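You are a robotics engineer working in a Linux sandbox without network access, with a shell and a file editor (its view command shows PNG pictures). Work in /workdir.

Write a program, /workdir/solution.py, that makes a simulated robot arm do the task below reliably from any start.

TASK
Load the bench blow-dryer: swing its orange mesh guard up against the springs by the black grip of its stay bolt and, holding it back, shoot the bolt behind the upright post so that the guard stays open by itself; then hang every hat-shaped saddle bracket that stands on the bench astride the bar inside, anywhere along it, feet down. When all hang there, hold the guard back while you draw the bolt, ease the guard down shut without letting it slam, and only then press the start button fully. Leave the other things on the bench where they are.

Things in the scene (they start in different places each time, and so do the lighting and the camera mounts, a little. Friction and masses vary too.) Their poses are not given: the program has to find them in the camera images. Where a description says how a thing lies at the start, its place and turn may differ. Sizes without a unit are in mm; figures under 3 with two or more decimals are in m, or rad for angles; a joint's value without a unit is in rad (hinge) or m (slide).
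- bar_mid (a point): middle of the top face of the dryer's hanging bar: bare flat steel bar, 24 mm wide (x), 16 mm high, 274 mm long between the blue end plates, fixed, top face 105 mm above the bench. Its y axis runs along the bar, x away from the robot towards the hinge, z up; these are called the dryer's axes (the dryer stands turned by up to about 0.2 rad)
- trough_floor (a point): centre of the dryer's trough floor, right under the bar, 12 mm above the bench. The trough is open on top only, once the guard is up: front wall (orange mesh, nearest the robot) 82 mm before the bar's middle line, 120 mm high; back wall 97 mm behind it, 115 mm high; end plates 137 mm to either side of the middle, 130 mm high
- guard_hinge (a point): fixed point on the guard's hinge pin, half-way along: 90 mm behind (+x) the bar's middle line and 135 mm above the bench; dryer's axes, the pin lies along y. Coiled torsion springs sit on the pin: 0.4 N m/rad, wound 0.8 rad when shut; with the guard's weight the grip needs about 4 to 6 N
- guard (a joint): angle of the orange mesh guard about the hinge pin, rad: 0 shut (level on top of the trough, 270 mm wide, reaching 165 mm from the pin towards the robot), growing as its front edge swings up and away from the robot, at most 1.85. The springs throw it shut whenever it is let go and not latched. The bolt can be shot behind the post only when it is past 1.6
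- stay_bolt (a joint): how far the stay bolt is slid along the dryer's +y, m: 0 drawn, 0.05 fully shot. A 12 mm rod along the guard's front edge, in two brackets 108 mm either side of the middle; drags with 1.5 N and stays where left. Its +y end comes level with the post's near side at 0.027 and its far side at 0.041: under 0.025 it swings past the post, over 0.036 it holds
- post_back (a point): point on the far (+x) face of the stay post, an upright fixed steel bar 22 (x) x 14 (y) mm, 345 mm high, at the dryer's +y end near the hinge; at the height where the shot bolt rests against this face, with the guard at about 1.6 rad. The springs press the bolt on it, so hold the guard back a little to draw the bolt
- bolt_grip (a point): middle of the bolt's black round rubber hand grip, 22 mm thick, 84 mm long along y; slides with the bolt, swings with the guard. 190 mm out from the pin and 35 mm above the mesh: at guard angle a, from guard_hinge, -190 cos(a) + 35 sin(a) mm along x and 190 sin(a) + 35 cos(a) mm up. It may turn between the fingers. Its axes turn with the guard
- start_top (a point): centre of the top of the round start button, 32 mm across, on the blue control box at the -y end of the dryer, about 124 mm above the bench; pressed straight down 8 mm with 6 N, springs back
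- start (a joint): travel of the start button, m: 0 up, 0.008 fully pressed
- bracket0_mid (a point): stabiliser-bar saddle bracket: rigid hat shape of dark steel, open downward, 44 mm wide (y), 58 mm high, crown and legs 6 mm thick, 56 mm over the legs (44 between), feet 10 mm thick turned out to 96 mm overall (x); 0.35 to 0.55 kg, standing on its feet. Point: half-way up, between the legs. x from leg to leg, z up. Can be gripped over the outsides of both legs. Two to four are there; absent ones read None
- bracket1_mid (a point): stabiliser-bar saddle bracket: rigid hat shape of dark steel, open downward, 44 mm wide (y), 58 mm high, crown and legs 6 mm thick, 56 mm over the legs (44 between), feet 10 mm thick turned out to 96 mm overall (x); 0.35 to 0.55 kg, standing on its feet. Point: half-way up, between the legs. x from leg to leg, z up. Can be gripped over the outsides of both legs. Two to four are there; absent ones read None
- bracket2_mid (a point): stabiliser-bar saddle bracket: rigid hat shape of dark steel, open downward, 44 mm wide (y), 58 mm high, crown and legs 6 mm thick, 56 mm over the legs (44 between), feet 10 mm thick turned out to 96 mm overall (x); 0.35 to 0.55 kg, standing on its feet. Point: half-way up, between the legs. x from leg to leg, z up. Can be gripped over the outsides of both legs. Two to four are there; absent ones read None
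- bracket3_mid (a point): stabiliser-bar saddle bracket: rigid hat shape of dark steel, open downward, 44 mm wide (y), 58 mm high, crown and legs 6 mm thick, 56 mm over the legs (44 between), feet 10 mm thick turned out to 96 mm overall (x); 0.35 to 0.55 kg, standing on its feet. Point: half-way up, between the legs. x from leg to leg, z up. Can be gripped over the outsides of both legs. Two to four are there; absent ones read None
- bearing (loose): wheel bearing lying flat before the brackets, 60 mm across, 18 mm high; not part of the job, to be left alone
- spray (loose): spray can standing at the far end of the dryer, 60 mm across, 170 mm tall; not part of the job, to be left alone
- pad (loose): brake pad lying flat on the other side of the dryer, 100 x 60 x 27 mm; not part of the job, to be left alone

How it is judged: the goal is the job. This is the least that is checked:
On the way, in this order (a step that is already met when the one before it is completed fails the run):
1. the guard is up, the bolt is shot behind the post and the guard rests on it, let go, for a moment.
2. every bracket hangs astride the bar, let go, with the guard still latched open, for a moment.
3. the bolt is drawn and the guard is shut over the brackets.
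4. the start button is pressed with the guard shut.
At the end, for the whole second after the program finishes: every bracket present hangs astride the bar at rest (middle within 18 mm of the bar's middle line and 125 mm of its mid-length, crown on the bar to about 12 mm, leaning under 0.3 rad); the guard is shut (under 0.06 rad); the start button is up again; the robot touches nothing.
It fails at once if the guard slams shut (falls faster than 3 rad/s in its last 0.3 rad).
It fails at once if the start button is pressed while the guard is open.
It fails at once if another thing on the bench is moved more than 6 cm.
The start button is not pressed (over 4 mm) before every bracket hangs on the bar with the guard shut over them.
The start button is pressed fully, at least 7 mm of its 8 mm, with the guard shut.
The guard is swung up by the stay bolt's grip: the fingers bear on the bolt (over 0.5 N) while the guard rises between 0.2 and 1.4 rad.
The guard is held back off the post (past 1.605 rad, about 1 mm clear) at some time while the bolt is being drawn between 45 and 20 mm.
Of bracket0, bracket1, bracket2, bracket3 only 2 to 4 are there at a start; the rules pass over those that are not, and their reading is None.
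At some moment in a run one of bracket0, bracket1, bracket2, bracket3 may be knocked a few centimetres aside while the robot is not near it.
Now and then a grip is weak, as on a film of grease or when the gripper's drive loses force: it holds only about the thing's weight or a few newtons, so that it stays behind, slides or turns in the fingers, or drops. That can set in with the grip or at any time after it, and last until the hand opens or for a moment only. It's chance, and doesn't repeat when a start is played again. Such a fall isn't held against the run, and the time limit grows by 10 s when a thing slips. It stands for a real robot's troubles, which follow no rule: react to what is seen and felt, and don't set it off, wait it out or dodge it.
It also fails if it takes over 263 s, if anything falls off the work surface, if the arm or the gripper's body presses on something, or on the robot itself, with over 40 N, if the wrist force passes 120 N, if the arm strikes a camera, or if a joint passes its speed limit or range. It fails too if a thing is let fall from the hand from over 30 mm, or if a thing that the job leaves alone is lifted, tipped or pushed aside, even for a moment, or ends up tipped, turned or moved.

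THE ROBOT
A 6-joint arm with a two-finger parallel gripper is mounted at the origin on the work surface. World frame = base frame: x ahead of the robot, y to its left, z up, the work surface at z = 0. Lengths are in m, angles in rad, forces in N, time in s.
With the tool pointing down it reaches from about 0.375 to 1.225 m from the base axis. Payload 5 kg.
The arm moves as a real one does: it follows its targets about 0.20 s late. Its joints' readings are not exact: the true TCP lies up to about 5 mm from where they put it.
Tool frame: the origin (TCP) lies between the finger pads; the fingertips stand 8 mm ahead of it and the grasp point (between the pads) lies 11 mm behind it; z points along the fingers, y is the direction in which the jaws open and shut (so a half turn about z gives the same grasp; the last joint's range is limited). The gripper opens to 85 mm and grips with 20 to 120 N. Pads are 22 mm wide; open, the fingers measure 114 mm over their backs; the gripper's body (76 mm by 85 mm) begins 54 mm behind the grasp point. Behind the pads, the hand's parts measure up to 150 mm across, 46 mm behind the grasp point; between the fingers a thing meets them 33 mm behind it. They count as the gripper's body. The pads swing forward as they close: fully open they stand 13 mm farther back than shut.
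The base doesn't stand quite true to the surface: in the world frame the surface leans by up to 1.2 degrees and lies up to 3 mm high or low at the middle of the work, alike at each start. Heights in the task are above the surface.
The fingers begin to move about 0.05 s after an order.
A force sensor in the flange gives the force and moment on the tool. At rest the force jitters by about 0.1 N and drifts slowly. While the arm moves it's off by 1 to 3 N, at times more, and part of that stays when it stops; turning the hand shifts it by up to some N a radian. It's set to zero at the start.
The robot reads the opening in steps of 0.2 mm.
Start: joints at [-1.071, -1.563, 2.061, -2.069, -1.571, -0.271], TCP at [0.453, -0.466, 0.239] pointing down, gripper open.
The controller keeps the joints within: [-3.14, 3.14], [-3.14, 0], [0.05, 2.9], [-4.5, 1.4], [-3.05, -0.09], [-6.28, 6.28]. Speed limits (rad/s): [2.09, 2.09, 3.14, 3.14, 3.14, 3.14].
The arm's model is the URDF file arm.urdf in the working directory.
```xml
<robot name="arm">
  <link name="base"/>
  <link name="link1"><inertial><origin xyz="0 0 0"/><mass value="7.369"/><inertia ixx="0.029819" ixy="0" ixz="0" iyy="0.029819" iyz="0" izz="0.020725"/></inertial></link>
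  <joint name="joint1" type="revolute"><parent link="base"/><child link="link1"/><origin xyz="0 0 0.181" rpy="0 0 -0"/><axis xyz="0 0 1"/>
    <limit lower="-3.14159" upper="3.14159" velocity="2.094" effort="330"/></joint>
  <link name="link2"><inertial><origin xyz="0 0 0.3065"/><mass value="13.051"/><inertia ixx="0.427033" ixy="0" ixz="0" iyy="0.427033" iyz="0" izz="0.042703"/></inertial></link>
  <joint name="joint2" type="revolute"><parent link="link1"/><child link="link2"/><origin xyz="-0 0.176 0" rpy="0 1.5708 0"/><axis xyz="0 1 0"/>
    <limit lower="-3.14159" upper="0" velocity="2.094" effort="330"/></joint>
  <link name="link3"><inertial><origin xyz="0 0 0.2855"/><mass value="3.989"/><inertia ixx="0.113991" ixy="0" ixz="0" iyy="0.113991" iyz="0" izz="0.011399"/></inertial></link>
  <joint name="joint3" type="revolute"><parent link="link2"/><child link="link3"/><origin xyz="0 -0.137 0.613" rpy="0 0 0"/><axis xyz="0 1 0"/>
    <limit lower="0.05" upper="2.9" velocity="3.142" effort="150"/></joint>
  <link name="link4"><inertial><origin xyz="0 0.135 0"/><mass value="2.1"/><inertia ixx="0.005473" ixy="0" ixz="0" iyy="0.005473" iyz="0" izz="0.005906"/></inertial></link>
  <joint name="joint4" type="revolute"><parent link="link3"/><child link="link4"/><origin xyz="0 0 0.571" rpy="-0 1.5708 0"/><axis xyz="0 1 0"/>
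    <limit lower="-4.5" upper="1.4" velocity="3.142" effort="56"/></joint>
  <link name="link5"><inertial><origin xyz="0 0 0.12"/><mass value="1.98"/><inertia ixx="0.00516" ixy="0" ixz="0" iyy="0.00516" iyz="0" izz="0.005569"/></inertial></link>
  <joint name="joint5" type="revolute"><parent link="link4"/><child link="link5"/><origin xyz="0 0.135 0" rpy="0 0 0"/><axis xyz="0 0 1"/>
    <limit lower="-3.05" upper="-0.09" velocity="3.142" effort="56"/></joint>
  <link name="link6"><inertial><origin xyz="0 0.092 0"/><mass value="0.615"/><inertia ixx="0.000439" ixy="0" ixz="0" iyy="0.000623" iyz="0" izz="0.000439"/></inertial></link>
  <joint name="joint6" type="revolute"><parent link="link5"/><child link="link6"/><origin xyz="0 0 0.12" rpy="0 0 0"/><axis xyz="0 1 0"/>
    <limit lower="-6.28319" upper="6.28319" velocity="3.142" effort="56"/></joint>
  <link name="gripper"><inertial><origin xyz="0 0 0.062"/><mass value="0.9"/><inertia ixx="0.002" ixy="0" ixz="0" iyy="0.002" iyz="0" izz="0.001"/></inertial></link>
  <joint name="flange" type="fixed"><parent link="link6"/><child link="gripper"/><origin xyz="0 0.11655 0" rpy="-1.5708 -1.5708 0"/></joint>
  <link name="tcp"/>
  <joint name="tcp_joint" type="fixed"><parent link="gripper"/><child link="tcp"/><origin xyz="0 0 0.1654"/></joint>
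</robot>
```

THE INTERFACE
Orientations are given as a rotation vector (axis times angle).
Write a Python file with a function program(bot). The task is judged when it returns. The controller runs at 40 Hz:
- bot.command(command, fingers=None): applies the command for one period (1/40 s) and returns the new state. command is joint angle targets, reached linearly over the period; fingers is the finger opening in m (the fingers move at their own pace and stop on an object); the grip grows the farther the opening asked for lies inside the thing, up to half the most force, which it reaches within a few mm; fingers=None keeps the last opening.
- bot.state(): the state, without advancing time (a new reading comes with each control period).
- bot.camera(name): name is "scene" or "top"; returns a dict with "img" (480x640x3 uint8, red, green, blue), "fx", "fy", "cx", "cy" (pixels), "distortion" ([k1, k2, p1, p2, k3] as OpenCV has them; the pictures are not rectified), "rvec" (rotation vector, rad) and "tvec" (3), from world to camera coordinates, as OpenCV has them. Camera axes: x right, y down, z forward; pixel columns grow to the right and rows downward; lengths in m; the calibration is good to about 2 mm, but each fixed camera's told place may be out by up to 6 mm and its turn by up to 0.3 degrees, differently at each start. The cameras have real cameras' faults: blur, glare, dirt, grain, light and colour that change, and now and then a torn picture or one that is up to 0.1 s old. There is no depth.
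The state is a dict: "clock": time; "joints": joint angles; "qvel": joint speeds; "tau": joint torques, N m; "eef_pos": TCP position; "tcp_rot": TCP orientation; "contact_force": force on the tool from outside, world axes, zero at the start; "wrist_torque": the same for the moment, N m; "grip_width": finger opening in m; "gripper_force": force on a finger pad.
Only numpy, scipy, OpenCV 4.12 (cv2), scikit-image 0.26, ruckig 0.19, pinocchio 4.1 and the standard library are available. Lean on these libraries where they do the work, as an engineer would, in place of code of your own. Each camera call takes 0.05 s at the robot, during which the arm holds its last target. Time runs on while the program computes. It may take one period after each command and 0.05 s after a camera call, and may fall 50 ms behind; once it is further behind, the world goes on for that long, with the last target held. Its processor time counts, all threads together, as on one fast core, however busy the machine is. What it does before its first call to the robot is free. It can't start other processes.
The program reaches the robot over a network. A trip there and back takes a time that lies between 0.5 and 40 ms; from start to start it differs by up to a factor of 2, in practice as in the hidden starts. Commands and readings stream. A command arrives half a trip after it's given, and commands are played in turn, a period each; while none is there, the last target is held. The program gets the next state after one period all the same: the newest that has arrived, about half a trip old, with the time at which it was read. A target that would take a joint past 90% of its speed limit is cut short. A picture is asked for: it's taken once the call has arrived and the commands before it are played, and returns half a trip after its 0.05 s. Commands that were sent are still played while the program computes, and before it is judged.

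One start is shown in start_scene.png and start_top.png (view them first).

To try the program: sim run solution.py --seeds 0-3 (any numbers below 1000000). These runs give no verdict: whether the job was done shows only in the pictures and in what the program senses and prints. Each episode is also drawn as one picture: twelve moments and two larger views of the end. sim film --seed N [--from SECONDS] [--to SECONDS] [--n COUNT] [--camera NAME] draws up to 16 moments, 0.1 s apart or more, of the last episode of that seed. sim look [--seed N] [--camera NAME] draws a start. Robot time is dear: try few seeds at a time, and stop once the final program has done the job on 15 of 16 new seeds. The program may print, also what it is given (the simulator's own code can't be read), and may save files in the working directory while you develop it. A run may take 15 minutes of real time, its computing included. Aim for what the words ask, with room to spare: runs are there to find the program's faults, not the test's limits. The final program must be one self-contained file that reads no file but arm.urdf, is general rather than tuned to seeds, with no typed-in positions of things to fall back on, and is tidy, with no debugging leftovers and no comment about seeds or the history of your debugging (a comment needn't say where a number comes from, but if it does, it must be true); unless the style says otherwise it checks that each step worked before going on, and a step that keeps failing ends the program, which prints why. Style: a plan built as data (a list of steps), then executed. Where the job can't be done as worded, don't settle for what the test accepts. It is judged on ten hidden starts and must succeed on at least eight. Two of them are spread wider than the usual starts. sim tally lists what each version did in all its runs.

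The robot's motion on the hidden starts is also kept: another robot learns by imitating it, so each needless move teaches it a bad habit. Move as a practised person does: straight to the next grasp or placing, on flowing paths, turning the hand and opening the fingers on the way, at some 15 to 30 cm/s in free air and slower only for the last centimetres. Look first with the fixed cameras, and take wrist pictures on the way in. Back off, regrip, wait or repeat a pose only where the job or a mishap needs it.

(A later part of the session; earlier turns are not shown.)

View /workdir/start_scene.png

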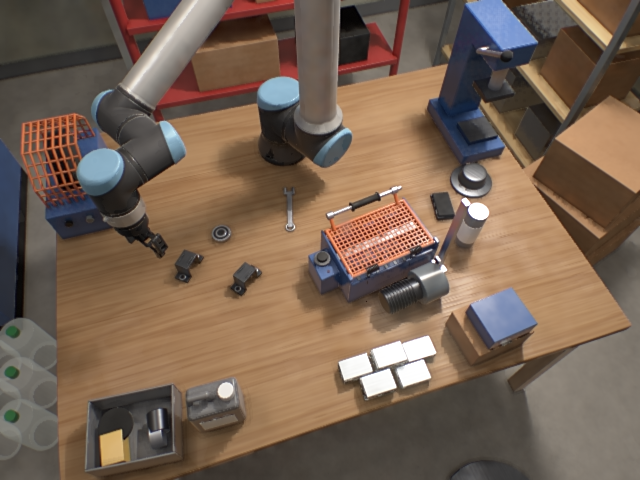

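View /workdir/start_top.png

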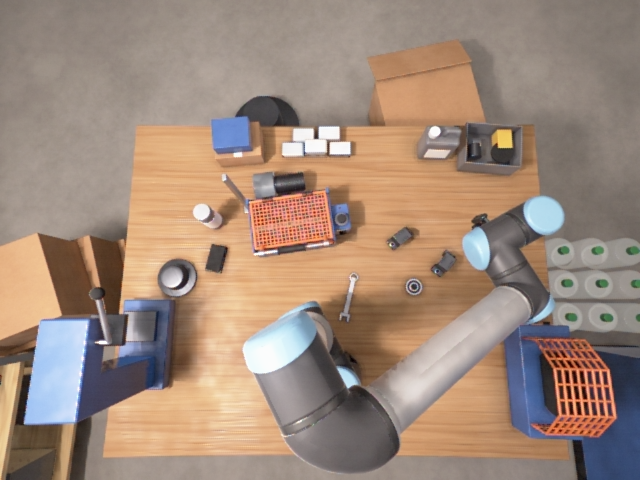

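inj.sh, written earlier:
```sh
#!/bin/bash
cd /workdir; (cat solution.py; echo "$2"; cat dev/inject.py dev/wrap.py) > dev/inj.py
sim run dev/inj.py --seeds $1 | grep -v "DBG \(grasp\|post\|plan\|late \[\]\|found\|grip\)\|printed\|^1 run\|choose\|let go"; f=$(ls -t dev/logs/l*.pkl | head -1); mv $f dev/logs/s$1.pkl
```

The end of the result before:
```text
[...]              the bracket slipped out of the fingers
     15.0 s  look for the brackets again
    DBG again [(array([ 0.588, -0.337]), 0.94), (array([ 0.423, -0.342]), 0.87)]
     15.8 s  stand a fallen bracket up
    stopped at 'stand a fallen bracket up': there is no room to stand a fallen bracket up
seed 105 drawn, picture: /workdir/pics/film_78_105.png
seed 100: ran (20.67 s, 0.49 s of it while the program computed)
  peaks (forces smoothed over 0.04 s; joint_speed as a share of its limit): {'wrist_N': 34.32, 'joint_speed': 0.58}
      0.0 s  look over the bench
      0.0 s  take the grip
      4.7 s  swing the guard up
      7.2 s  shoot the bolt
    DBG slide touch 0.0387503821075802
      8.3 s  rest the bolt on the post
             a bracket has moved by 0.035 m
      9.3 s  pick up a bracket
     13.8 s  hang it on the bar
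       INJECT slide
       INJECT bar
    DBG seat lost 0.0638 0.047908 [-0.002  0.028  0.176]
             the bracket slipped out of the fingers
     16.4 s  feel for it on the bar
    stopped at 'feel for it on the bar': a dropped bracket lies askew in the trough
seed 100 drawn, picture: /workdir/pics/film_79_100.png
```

```bash
cd /workdir; sim film --seed 100 --from 15.9 --to 17.0 --n 9 --camera scene; cat > dev/turn.py <<'E'
import sys,pickle,glob,os;sys.path.insert(0,'.');sys.path.insert(0,'dev')
import numpy as np,cv2,solution as S,plot
P=pickle.load(open(sys.argv[1],'rb'));L=plot.load(sys.argv[2])
class B:
    def state(s): return {'joints':L['q'][-1]}
job=S.Job(B())
V=[S.View([p[2] for p in P[:6] if p[1]==c]) for c in S.CAMERAS];job.dryer,sh=S.find_dryer(V)
V=[S.View([p[2] for p in P[-6:] if p[1]==c]) for c in S.CAMERAS]
for v,s in zip(V,sh):v.eye[:2]+=s
job.guard=1.6;job.free_slots=list(S.SLOTS)
job.brackets=[S.Bracket(s.place,V[0],1) for s in S.Task(S.find_brackets(V,job.dryer)).result()]
ly=S.find_lying(V,job.arm.pose[:2]);print(ly,job.dryer,job.dryer.local((*ly.xy,0)),job.arm.pose);print(np.round(S.bare_spots(V[0],ly.xy),2))
for lean in (-.8,-0.6, -0.45, 0.0, 0.35, 0.6):
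    g=S.make_pose(ly.world((0,.01,S.LYING_Z)),ly.yaw,0,lean,job.arm.pose[3]);print(lean,S.clearance([g],job.arm.q,job.obstacles()),S.plan_reach(job,g,job.obstacles(),.005,True)[1])
E
python dev/turn.py $(ls -t dev/logs/l*.pics | sed -n 2p) 105; python - <<'E'
import sys;sys.path.insert(0,'/workdir/dev')
from plot import *
np.set_printoptions(suppress=True,linewidth=170,precision=2)
L=load(100);m=(L['clock']>15.8);print(np.c_[L['clock'],L['eef_pos']*1e3,L['contact_force'],L['grip_width']*1e3,L['f']*1e3,L['gripper_force']][m][np.r_[0:24,-8:0]])
E
```

View /workdir/pics/part_4_100.png

```text
picture: /workdir/pics/part_4_100.png
Place(x=np.float64(0.6143629601830816), y=np.float64(-0.1284905539130306), yaw=np.float64(5.537787143782138)) Place(x=np.float64(0.5129999999999999), y=np.float64(0.11275000000000002), yaw=np.float64(0.005)) [ 0.1001555  -0.24174435  0.        ] [ 5.39362960e-01 -1.33490554e-01  2.60000007e-01  2.69637207e+00
 -1.49941772e-17  8.52399300e-17]
[[ 0.51 -0.19]
 [ 0.5  -0.23]
 [ 0.45 -0.21]
 [ 0.4  -0.45]
 [ 0.3  -0.4 ]
 [ 0.33 -0.44]
 [ 0.36 -0.48]
 [ 0.27 -0.42]
 [ 0.3  -0.46]
 [ 0.32 -0.5 ]]
-0.8 -0.04810581430624287 -0.058
-0.6 -0.058 -0.058
-0.45 -0.058 -0.058
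0.0 -0.0015599411780796262 -0.0015599411780796262
0.35 -0.008497931246144402 -0.008497931246144402
0.6 -0.009239627072156916 -0.009239627072156916
[[ 15.81 519.18 107.41 198.79  -2.93  -0.47  -3.78  54.99  48.    68.91]
 [ 15.83 520.02 113.29 198.79  -3.43  -1.28  -3.52  54.99  48.    68.91]
 [ 15.86 520.87 119.16 198.79  -2.78   0.07  -3.18  54.99  57.    68.91]
 [ 15.88 521.69 125.04 198.78  -2.13   1.29  -3.73  54.99  57.    68.91]
 [ 15.91 522.54 130.88 198.79  -2.03   0.2   -2.8   54.99  57.    68.91]
 [ 15.93 523.36 136.68 198.76  -3.08   0.21  -0.57  56.17  57.     1.92]
 [ 15.96 524.24 142.37 198.75  -1.79  -0.16  -0.08  56.88  57.     0.  ]
 [ 15.98 525.14 147.9  198.69  -2.23  -0.06  -0.27  56.88  48.     0.13]
 [ 16.01 525.96 153.23 198.43  -1.89   0.47   1.17  56.88  48.     0.  ]
 [ 16.03 526.74 158.31 197.97  -1.66   0.56   0.63  57.11  48.     0.  ]
 [ 16.06 527.43 163.12 197.23  -2.39  -0.19   1.43  55.7   48.     0.  ]
 [ 16.08 528.07 167.64 196.2   -2.02   0.28  -0.02  52.39  48.     0.  ]
 [ 16.11 528.66 171.87 194.86  -2.6    0.92   1.53  49.09  48.     0.  ]
 [ 16.13 529.22 175.8  193.22  -2.69   0.69   1.45  48.14  48.     0.  ]
 [ 16.16 529.73 179.4  191.21  -3.77   1.18   1.16  48.14  48.     0.  ]
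 [ 16.18 530.2  182.7  188.86  -2.23   1.11   1.14  47.91  48.     0.  ]
 [ 16.21 530.61 185.67 186.11  -2.48   1.29   1.11  47.91  48.     0.  ]
 [ 16.23 531.   188.34 183.02  -3.24   1.09   1.3   47.91  48.     0.  ]
 [ 16.26 531.32 190.67 179.59  -3.44   1.72   0.98  47.91  48.     0.  ]
 [ 16.28 531.57 192.67 175.93  -3.14   1.3    0.87  47.91  48.     0.  ]
 [ 16.31 531.76 194.37 172.18  -2.44   1.08   0.28  47.91  48.     0.  ]
 [ 16.33 531.87 195.78 168.47  -2.73   1.92   0.94  47.91  48.     0.  ]
 [ 16.36 531.93 196.92 164.9   -2.51   1.73   0.27  47.91  48.     0.  ]
 [ 16.38 531.97 197.84 161.62  -3.08   1.46  -0.15  47.91  74.     0.  ]
 [ 19.16 529.48 184.16  95.02  -0.28   1.08   1.75  74.1   74.     1.27]
 [ 19.18 529.49 184.16  94.66  -0.26   0.79   1.57  74.1   74.     1.28]
 [ 19.21 529.51 184.15  94.3    1.33   0.03   4.12  74.1   74.     2.97]
 [ 19.23 529.69 184.14  94.05   1.78   0.11   5.52  74.1   74.     3.62]
 [ 19.26 529.87 184.12  93.81   2.33  -0.31   7.09  74.1   74.     4.28]
 [ 19.28 530.06 184.11  93.58   2.93  -0.5    8.64  74.1   74.     5.02]
 [ 19.31 530.23 184.09  93.33   3.29  -0.64  10.02  74.1   74.     5.77]
 [ 19.33 530.41 184.1   93.1    4.11  -0.65  11.5   74.1   74.     6.52]]
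```

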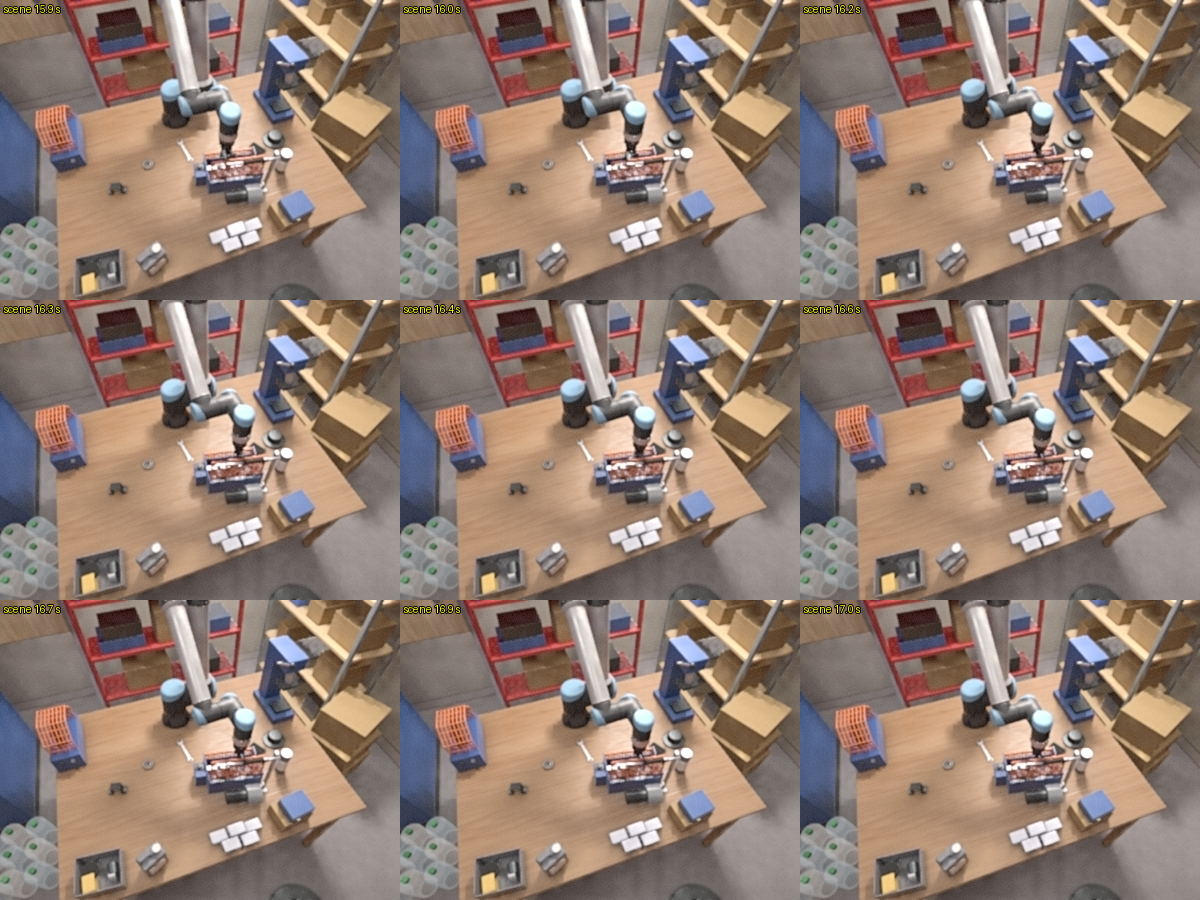

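```bash
cd /workdir; python - <<'E'
s=open('solution.py').read()
a=s.index("    if arm.move(vias, bump=8):");b=s.index("    return [Step(\"hang it on the bar\", hang, (bracket, slot, seat, vias))]")
s=s[:a]+'''    askew = arm.move(vias, bump=8)
    arm.settle(0.004)
    if not arm.grasp(BRACKET_CLAMP, FIRM) or abs(arm.width - BRACKET_WIDTH) > 0.004:
        print("DBG", askew, arm.width, arm.pose[2] - seat[2])
        raise Failed("a dropped bracket is in the trough, but not astride the bar")
    if slot - y < 0.005 and not askew:
        return leave_hanging(job, bracket, slot)
    vias = [Via(at_height(pose, arm.pose[2] + 0.015), NEAR, 0.008) for pose in (fallen, seat)]
'''+s[b:]
a=s.index("    for lean in (-0.6, -0.45");b=s.index("        for xy, turn in")
s=s[:a]+'''    grasps = [make_pose(lying.world((0, GRASP_Z - 0.029, LYING_Z)), lying.yaw, 0.0, lean, arm.pose[3])
              for lean in (-0.6, -0.45, -0.8, 0.0, 0.2, 0.4, 0.6)]
    (reach, _), gap = roomiest((plan_reach(job, grasp, obstacles, ROOM / 2, gently=True) for grasp in grasps),
                               lambda plan: plan[1], ROOM / 2)
    if gap > -0.005:
        grasp = reach[-1].pose
        crown = np.sign(np.cos(grasp[3] - lying.yaw))
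        stands = grasp[5] * crown < 0
'''+s[b:]
s=s.replace("obstacles) > gap / 2:","obstacles) > min(gap, ROOM / 2) - 0.003:")
open('solution.py','w').write(s)
E
dev/inj.sh 105 "FAULTS=['bench','descent','bar','bolt']"; dev/inj.sh 100 "FAULTS=['bar','bench']"; dev/inj.sh 104 "FAULTS=['bench','bench','slide','descent']"
```

```text
seed 105: ran (35.14 s, 1.83 s of it while the program computed)
  peaks (forces smoothed over 0.04 s; joint_speed as a share of its limit): {'wrist_N': 38.16, 'joint_speed': 0.5}
      0.0 s  look over the bench
      0.0 s  take the grip
      4.5 s  swing the guard up
      7.0 s  shoot the bolt
    DBG slide touch 0.04019742860302792
      8.2 s  rest the bolt on the post
      9.2 s  pick up a bracket
     13.3 s  hang it on the bar
       INJECT bench
    DBG seat weak 0.0961 0.047908 [ 0.033 -0.255  0.179]
             the grip is weak
     14.6 s  set it down and grip it anew
             the bracket slipped out of the fingers
     15.1 s  look for the brackets again
    DBG again [(array([ 0.588, -0.337]), 0.94), (array([ 0.42 , -0.342]), 0.88)]
     15.9 s  stand a fallen bracket up
    DBG stand Place(x=np.float64(0.6143505614883551), y=np.float64(-0.12849062858647498), yaw=np.float64(5.537787143782138)) [ 0.62 -0.12  0.03 -3.89 -0.   -0.  ] [ 0.51 -0.19  0.02 -3.1   0.    0.  ]
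     24.1 s  look for the brackets again
    DBG again [(array([ 0.59 , -0.337]), 0.94), (array([ 0.423, -0.342]), 0.88), (array([ 0.375, -0.428]), 0.78)]
     25.5 s  pick up a bracket
     29.2 s  hang it on the bar
       INJECT descent
    DBG seat lost 0.0103 0.055459999999999995 [-0.003  0.032  0.115]
             the bracket slipped out of the fingers
     32.6 s  feel for it on the bar
    DBG None 0.047908 -1.3877787807814457e-17
    stopped at 'feel for it on the bar': a dropped bracket is in the trough, but not astride the bar
seed 105 drawn, picture: /workdir/pics/film_80_105.png
seed 100: ran (20.96 s, 0.48 s of it while the program computed)
  peaks (forces smoothed over 0.04 s; joint_speed as a share of its limit): {'wrist_N': 40.48, 'joint_speed': 0.58}
      0.0 s  look over the bench
      0.0 s  take the grip
      4.7 s  swing the guard up
      7.2 s  shoot the bolt
    DBG slide touch 0.03874551172919809
      8.3 s  rest the bolt on the post
             a bracket has moved by 0.035 m
      9.2 s  pick up a bracket
     13.8 s  hang it on the bar
       INJECT bar
    DBG seat lost 0.0638 0.047908 [-0.002  0.028  0.176]
             the bracket slipped out of the fingers
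     16.4 s  feel for it on the bar
    DBG bump 0.060416 0.012294801386326312
    stopped at 'feel for it on the bar': a dropped bracket is in the trough, but not astride the bar
seed 100 drawn, picture: /workdir/pics/film_81_100.png
seed 104: ran (46.25 s, 3.11 s of it while the program computed)
  peaks (forces smoothed over 0.04 s; joint_speed as a share of its limit): {'wrist_N': 47.99, 'joint_speed': 0.55}
      0.0 s  look over the bench
      0.0 s  take the grip
      4.5 s  swing the guard up
      6.9 s  shoot the bolt
    DBG slide touch 0.04169129569564106
      8.2 s  rest the bolt on the post
      9.2 s  pick up a bracket
     12.9 s  hang it on the bar
       INJECT bench
    DBG seat weak 0.1018 0.047908 [ 0.08  -0.247  0.185]
             the grip is weak
     14.2 s  set it down and grip it anew
             the bracket slipped out of the fingers
     14.7 s  look for the brackets again
    DBG again [(array([ 0.57 , -0.208]), 0.96), (array([ 0.418, -0.372]), 0.79)]
     15.4 s  pick up a bracket
     18.9 s  hang it on the bar
       INJECT bench
    DBG seat weak 0.086 0.047908 [ 0.055 -0.271  0.171]
             the grip is weak
     20.2 s  set it down and grip it anew
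             the bracket slipped out of the fingers
     20.7 s  look for the brackets again
    DBG again [(array([ 0.568, -0.205]), 0.95), (array([ 0.393, -0.4  ]), 0.77)]
     21.5 s  pick up a bracket
     24.3 s  hang it on the bar
    DBG seat weak 0.0087 0.052392 [ 0.085 -0.297  0.075]
             the grip is weak
     24.9 s  set it down and grip it anew
             the bracket slipped out of the fingers
     25.2 s  look for the brackets again
    DBG again [(array([ 0.565, -0.2  ]), 0.95), (array([ 0.44 , -0.455]), 0.77)]
     26.4 s  pick up a bracket
             the fingers did not close on a bracket's legs
     29.4 s  look for the brackets again
    DBG again [(array([ 0.615, -0.215]), 0.96), (array([ 0.438, -0.448]), 0.76)]
     30.9 s  pick up a bracket
             the fingers did not close on a bracket's legs
     35.5 s  look for the brackets again
    DBG again [(array([ 0.615, -0.215]), 0.95)]
     36.9 s  pick up a bracket
     40.6 s  hang it on the bar
       INJECT slide
       INJECT descent
    DBG seat lost 0.0153 0.055459999999999995 [-0.002  0.032  0.12 ]
             the bracket slipped out of the fingers
     43.9 s  feel for it on the bar
    DBG bump 0.062776 0.012927735270079316
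    stopped at 'feel for it on the bar': a dropped bracket is in the trough, but not astride the bar
seed 104 drawn, picture: /workdir/pics/film_82_104.png
```

```bash
cd /workdir; python - <<'E'
s=open('solution.py').read()
s=s.replace('''    def __init__(self, shots):
        self.lens = shots[0]''','''    def __init__(self, shots, arm_balls):
        self.lens, self.arm_balls = shots[0], arm_balls''')
s=s.replace('''    def draw(self, parts''','''    def onto(self, points, z):
        """Where points appear on the level plane at height z, and how much enlarged."""
        rays = points - self.eye
        scale = (z - self.eye[2]) / rays[:, 2]
        return self.eye[:2] + rays[:, :2] * scale[:, None], scale

    def draw(self, parts''')
s=s.replace('''        rays = place.world(np.vstack([corners for corners, _ in parts])) - self.eye
        flat = self.eye[:2] + rays[:, :2] * (z - self.eye[2]) / rays[:, 2:]
''','''        flat, _ = self.onto(place.world(np.vstack([corners for corners, _ in parts])), z)
''')
s=s.replace('''* self.RES

    @staticmethod''','''* self.RES
        self.in_sight = [self.beside_arm(view) for view in views]

    def beside_arm(self, view):
        """0 where the arm is in the way, since the gripper can pass for a bracket, and 1 elsewhere."""
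        mask = np.ones_like(self.maps[0])
        for xy, scale, radius in zip(*view.onto(view.arm_balls[:, :3], self.Z), view.arm_balls[:, 3]):
            row, column = np.round((xy - self.corner) / self.RES).astype(int)
            cv2.circle(mask, (column, row), round(max(0.7 * radius, 0.025) * scale / self.RES), 0, -1)
        return mask

    @staticmethod''')
s=s.replace("def windows(self, xy, half):","def windows(self, maps, xy, half):").replace("(column, row)) for grey in self.maps]","(column, row)) for grey in maps]")
s=s.replace("outlines.windows(xy, 0.065)","outlines.windows(outlines.maps, xy, 0.065)")
s=s.replace("        windows = self.windows(xy, self.HALF + reach)\n","        windows, in_sight = self.windows(self.maps, xy, self.HALF + reach), self.windows(self.in_sight, xy, reach)\n")
s=s.replace("for view, window in zip(self.views, windows)])","for view, window in zip(self.views, windows)]) * in_sight")
s=s.replace("views = [View([self.arm.bot.camera(name) for _ in range(frames)]) for name in cameras]","""arm = body(np.array(self.arm.state["joints"]))
        views = [View([self.arm.bot.camera(name) for _ in range(frames)], arm) for name in cameras]""")
a=s.index("def clearance(");b=s.index("    for place, boxes in obstacles:")
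s=s[:a]+'''def placed(local, rot, origin):
    return np.c_[local[:, :3] @ rot.T + origin, local[:, 3]]


def body(q):
    """Balls (x, y, z, radius) that cover the forearm, the wrist and the hand."""
    point, rot = forward(q)
    links = [placed(local, DATA.oMi[j].rotation, DATA.oMi[j].translation) for j, local in ARM_BALLS.items()]
    return np.vstack(links + [placed(HAND_BALLS, rot, point)])


def clearance(poses, q, obstacles, loaded=False):
    """Least gap between the arm along these poses and the bench or the obstacles, each (Place, boxes)."""
    spheres, gaps = [], []
    for pose in poses:
        q = inverse(pose, q)
        if q is None or np.any(q < JOINT_RANGE[0]) or np.any(q > JOINT_RANGE[1]):
            return -np.inf
        if np.linalg.norm(DATA.oMi[6].translation[:2]) < 0.25:      # too close to the shoulder's singularity
            return -np.inf
        spheres.append(body(q))
        gaps.append((spheres[-1][:, 2] - spheres[-1][:, 3]).min())
        if loaded:
            spheres.append(placed(LOAD_BALLS, Place(0, 0, pose[3]).axes, pose[:3]))
    spheres = np.vstack(spheres)
'''+s[b:]
open('solution.py','w').write(s)
s=open('dev/inject.py').read()
s=s.replace("    _p(B())","""    _p(B())
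    job=J['j'];FAULTS.clear();a=job.arm
    if job.guard>1:
        a.release(.074);a.wait(.3);a.move([Via(at_height(a.pose,.22),.2,.03),Via(job.pose((-.01,-.33,.24)))],bump=99);a.wait(.5)
        v=job.look(3)[1];o=v.plan(job.dryer.xy,(.15,.2),.1,.0006);cv2.imwrite('/workdir/dev/end%s.png'%TAG,o[...,::-1].astype(np.uint8))""")
open('dev/inject.py','w').write(s)
E
dev/inj.sh 105 "TAG='a';FAULTS=['descent']" | tail -7; dev/inj.sh 100 "TAG='b';FAULTS=['bar']" | tail -7; python -c "
import cv2,numpy as np;cv2.imwrite('dev/z.png',np.hstack([cv2.imread('dev/end%s.png'%t) for t in 'ab']))"
```

View /workdir/dev/z.png

```text
       INJECT descent
    DBG seat lost 0.0103 0.055459999999999995 [-0.003  0.032  0.115]
             the bracket slipped out of the fingers
     16.4 s  feel for it on the bar
    DBG bump 0.068204 0.00895509038511226
    stopped at 'feel for it on the bar': a dropped bracket is in the trough, but not astride the bar
seed 105 drawn, picture: /workdir/pics/film_83_105.png
       INJECT bar
    DBG seat lost 0.0638 0.047908 [-0.002  0.028  0.176]
             the bracket slipped out of the fingers
     16.3 s  feel for it on the bar
    DBG bump 0.06372 0.012322068833718822
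    stopped at 'feel for it on the bar': a dropped bracket is in the trough, but not astride the bar
seed 100 drawn, picture: /workdir/pics/film_84_100.png
```

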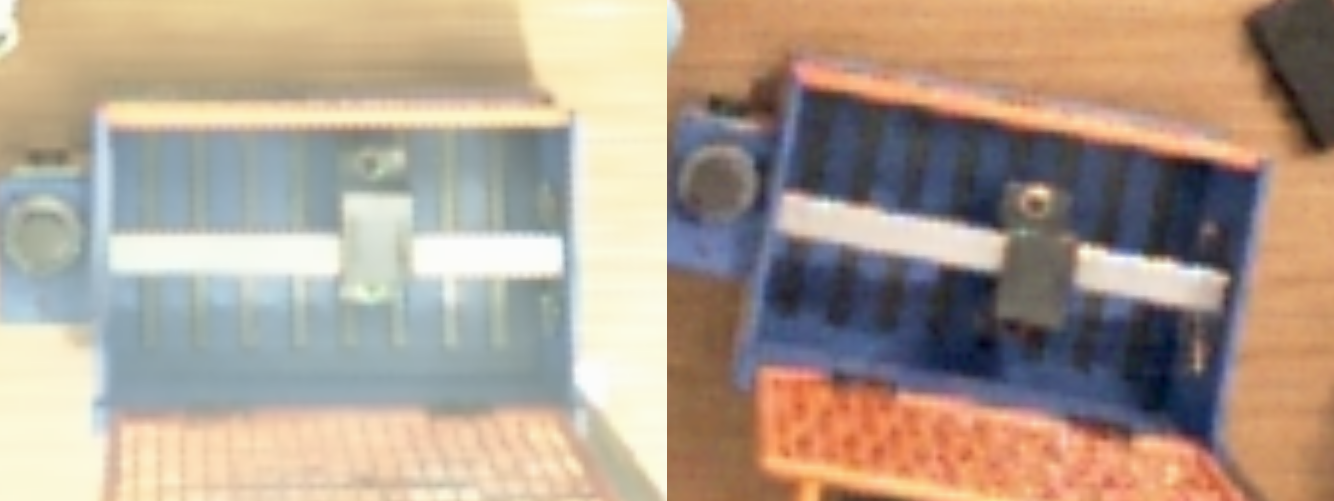

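```bash
cd /workdir; python - <<'E'
s=open('solution.py').read()
s=s.replace('''        if not arm.holding:
            return "lost"
        nearer''','''        if not arm.holding:
            arm.opening = BRACKET_OPENING
            return "touch" if over_seat(0.1) else "lost"    # the fingers must not follow it down
        nearer''')
s=s.replace('''    if event == "lost":
        x, y, _''','''    if arm.opening == BRACKET_OPENING or not arm.holding:
        x, y, _''')
s=s.replace('''    fallen = shifted(seat, (y - slot) * job.dryer.axes[:, 1])
    arm.release(BRACKET_RELEASE)''','''    fallen = shifted(seat, job.dryer.axes @ (-HANG_X, y - slot, 0))
    arm.release(BRACKET_OPENING)''')
s=s.replace("arm.release(BRACKET_RELEASE)\n    arm.wait_until_open()\n    here, lookout","arm.release(BRACKET_OPENING)\n    arm.wait_until_open()\n    here, lookout")
s=s.replace('''    if len(job.brackets) >= len(before):
        return nearest_bracket(job)''','''    if len(job.brackets) >= len(before):
        return nearest_bracket(job)''')
open('solution.py','w').write(s)
E
dev/inj.sh 105 "TAG='a';FAULTS=['bench','descent','bar','bolt']" | tail -n +9; dev/inj.sh 104 "TAG='b';FAULTS=['bench','bench','slide','bar']" | tail -n +9
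```

```text
      9.1 s  pick up a bracket
     13.3 s  hang it on the bar
       INJECT bench
    DBG seat weak 0.0961 0.047908 [ 0.033 -0.255  0.179]
             the bracket slipped out of the fingers
     14.5 s  look for the brackets again
    DBG again [(array([ 0.588, -0.337]), 0.92), (array([ 0.42 , -0.342]), 0.89)]
     15.6 s  stand a fallen bracket up
    DBG stand Place(x=np.float64(0.6152630516212583), y=np.float64(-0.1294215034481908), yaw=np.float64(5.537787143782138)) [ 0.62 -0.12  0.03 -3.89 -0.   -0.  ] [ 0.56 -0.21  0.02 -3.1   0.    0.  ]
     23.8 s  look for the brackets again
    DBG again [(array([ 0.59 , -0.337]), 0.93), (array([ 0.423, -0.342]), 0.89)]
     25.3 s  stand a fallen bracket up
    DBG stand Place(x=np.float64(0.5662546971504657), y=np.float64(-0.22363566666699147), yaw=np.float64(0.04)) [ 0.57 -0.21  0.03 -3.1  -0.    0.45] [ 0.4  -0.45  0.03 -4.67  0.   -1.12]
     34.3 s  look for the brackets again
    DBG again [(array([ 0.588, -0.337]), 0.93), (array([ 0.42 , -0.337]), 0.88), (array([ 0.37 , -0.438]), 0.82)]
     36.4 s  pick up a bracket
     39.7 s  hang it on the bar
       INJECT descent
    DBG seat touch 0.0454 0.055459999999999995 [-0.003  0.032  0.135]
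             the bracket did not go down over the bar
     42.9 s  set it down and grip it anew
             the bracket slipped out of the fingers
     43.2 s  look for the brackets again
    DBG again [(array([ 0.42 , -0.337]), 0.89), (array([ 0.37 , -0.435]), 0.86)]
    stopped at 'look for the brackets again': a bracket is lost: it is not seen on the bench, on its feet or on its side
seed 105 drawn, picture: /workdir/pics/film_85_105.png
      9.1 s  pick up a bracket
     12.9 s  hang it on the bar
       INJECT bench
    DBG seat weak 0.1018 0.047908 [ 0.08  -0.247  0.185]
             the bracket slipped out of the fingers
     14.2 s  look for the brackets again
    DBG again [(array([ 0.572, -0.208]), 0.96)]
    stopped at 'look for the brackets again': a bracket is lost: it is not seen on the bench, on its feet or on its side
seed 104 drawn, picture: /workdir/pics/film_86_104.png
```

```bash
cd /workdir; python dev/plot.py 105 29 37; sim film --seed 105 --from 32.5 --to 36 --n 6
```

View /workdir/dev/z.png

View /workdir/pics/part_5_105.png

```text
picture: /workdir/pics/part_5_105.png
```

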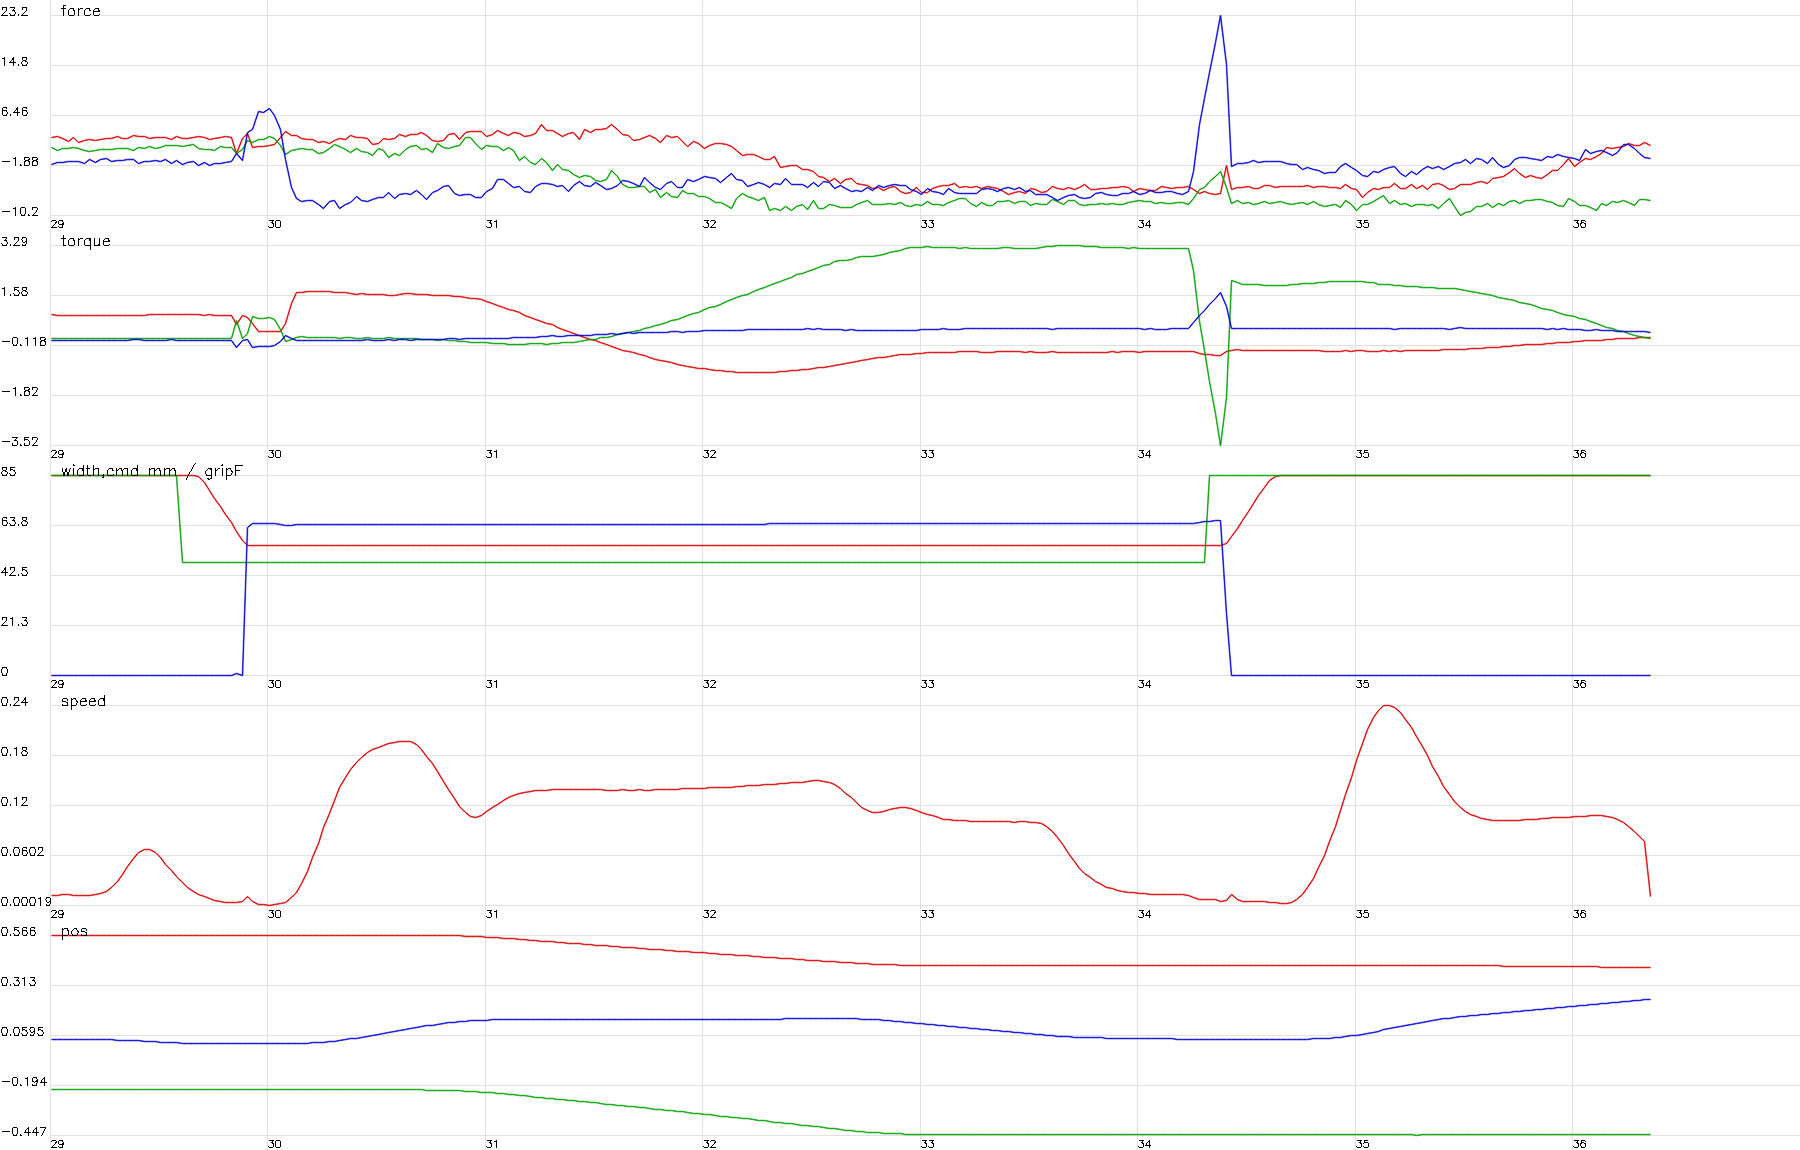

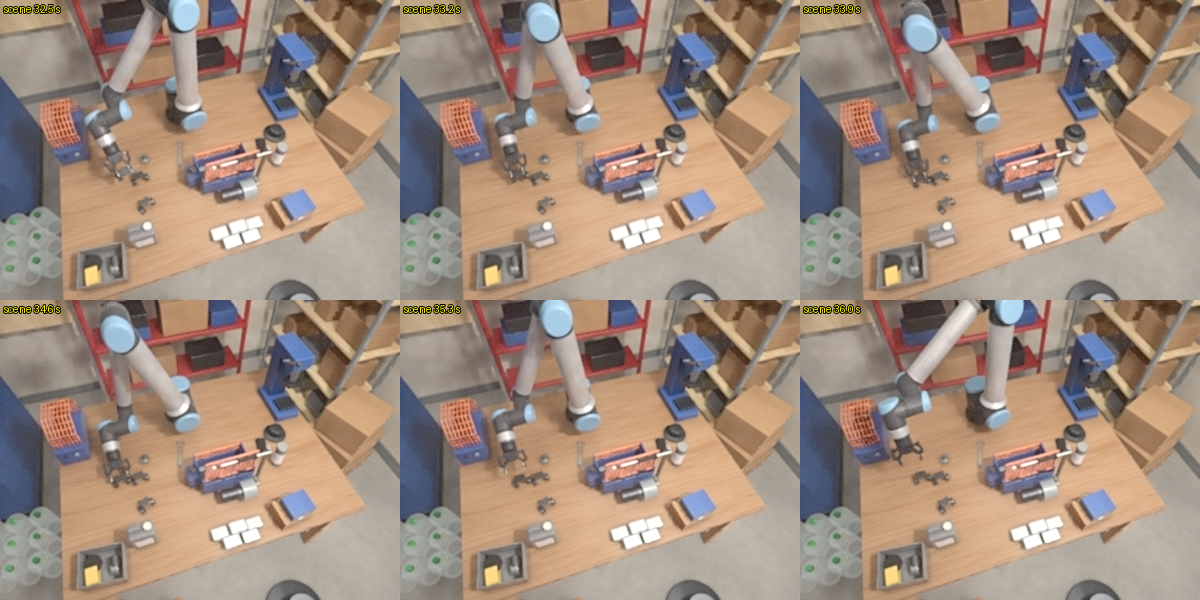

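```bash
cd /workdir; python - <<'E'
import sys,pickle,glob,os;sys.path.insert(0,'.')
import numpy as np,cv2,solution as S
f=sorted(glob.glob('dev/logs/l*.pics'))[-2];P=pickle.load(open(f,'rb'));print([(round(p[0],1),p[1]) for p in P])
o=[]
for t,c in((36.5,'scene'),(45,'scene'),(45,'top')):
    v=S.View([p[2] for p in P if p[1]==c and p[0]<t][-3:],None);im=v.plan((.4,-.42),(.15,.15),.03,.0005)[...,::-1].astype(np.uint8).copy();cv2.circle(im,(247,301),5,(0,255,0));o.append(im)
cv2.imwrite('dev/z.png',np.hstack(o))
E
```

View /workdir/dev/z.png

```text
[(0, 'scene'), (0, 'scene'), (0, 'scene'), (0, 'top'), (0, 'top'), (0, 'top'), (9.1, 'scene'), (9.1, 'top'), (10.8, 'scene'), (15.6, 'scene'), (15.6, 'scene'), (15.6, 'scene'), (15.6, 'top'), (15.6, 'top'), (15.6, 'top'), (25.3, 'scene'), (25.3, 'scene'), (25.3, 'scene'), (25.3, 'top'), (25.3, 'top'), (25.3, 'top'), (36.4, 'scene'), (36.4, 'scene'), (36.4, 'scene'), (36.4, 'top'), (36.4, 'top'), (36.4, 'top'), (44.3, 'scene'), (44.3, 'scene'), (44.3, 'scene'), (44.3, 'top'), (44.3, 'top'), (44.3, 'top'), (47.9, 'scene'), (47.9, 'scene'), (47.9, 'scene'), (47.9, 'top'), (47.9, 'top'), (47.9, 'top')]
```

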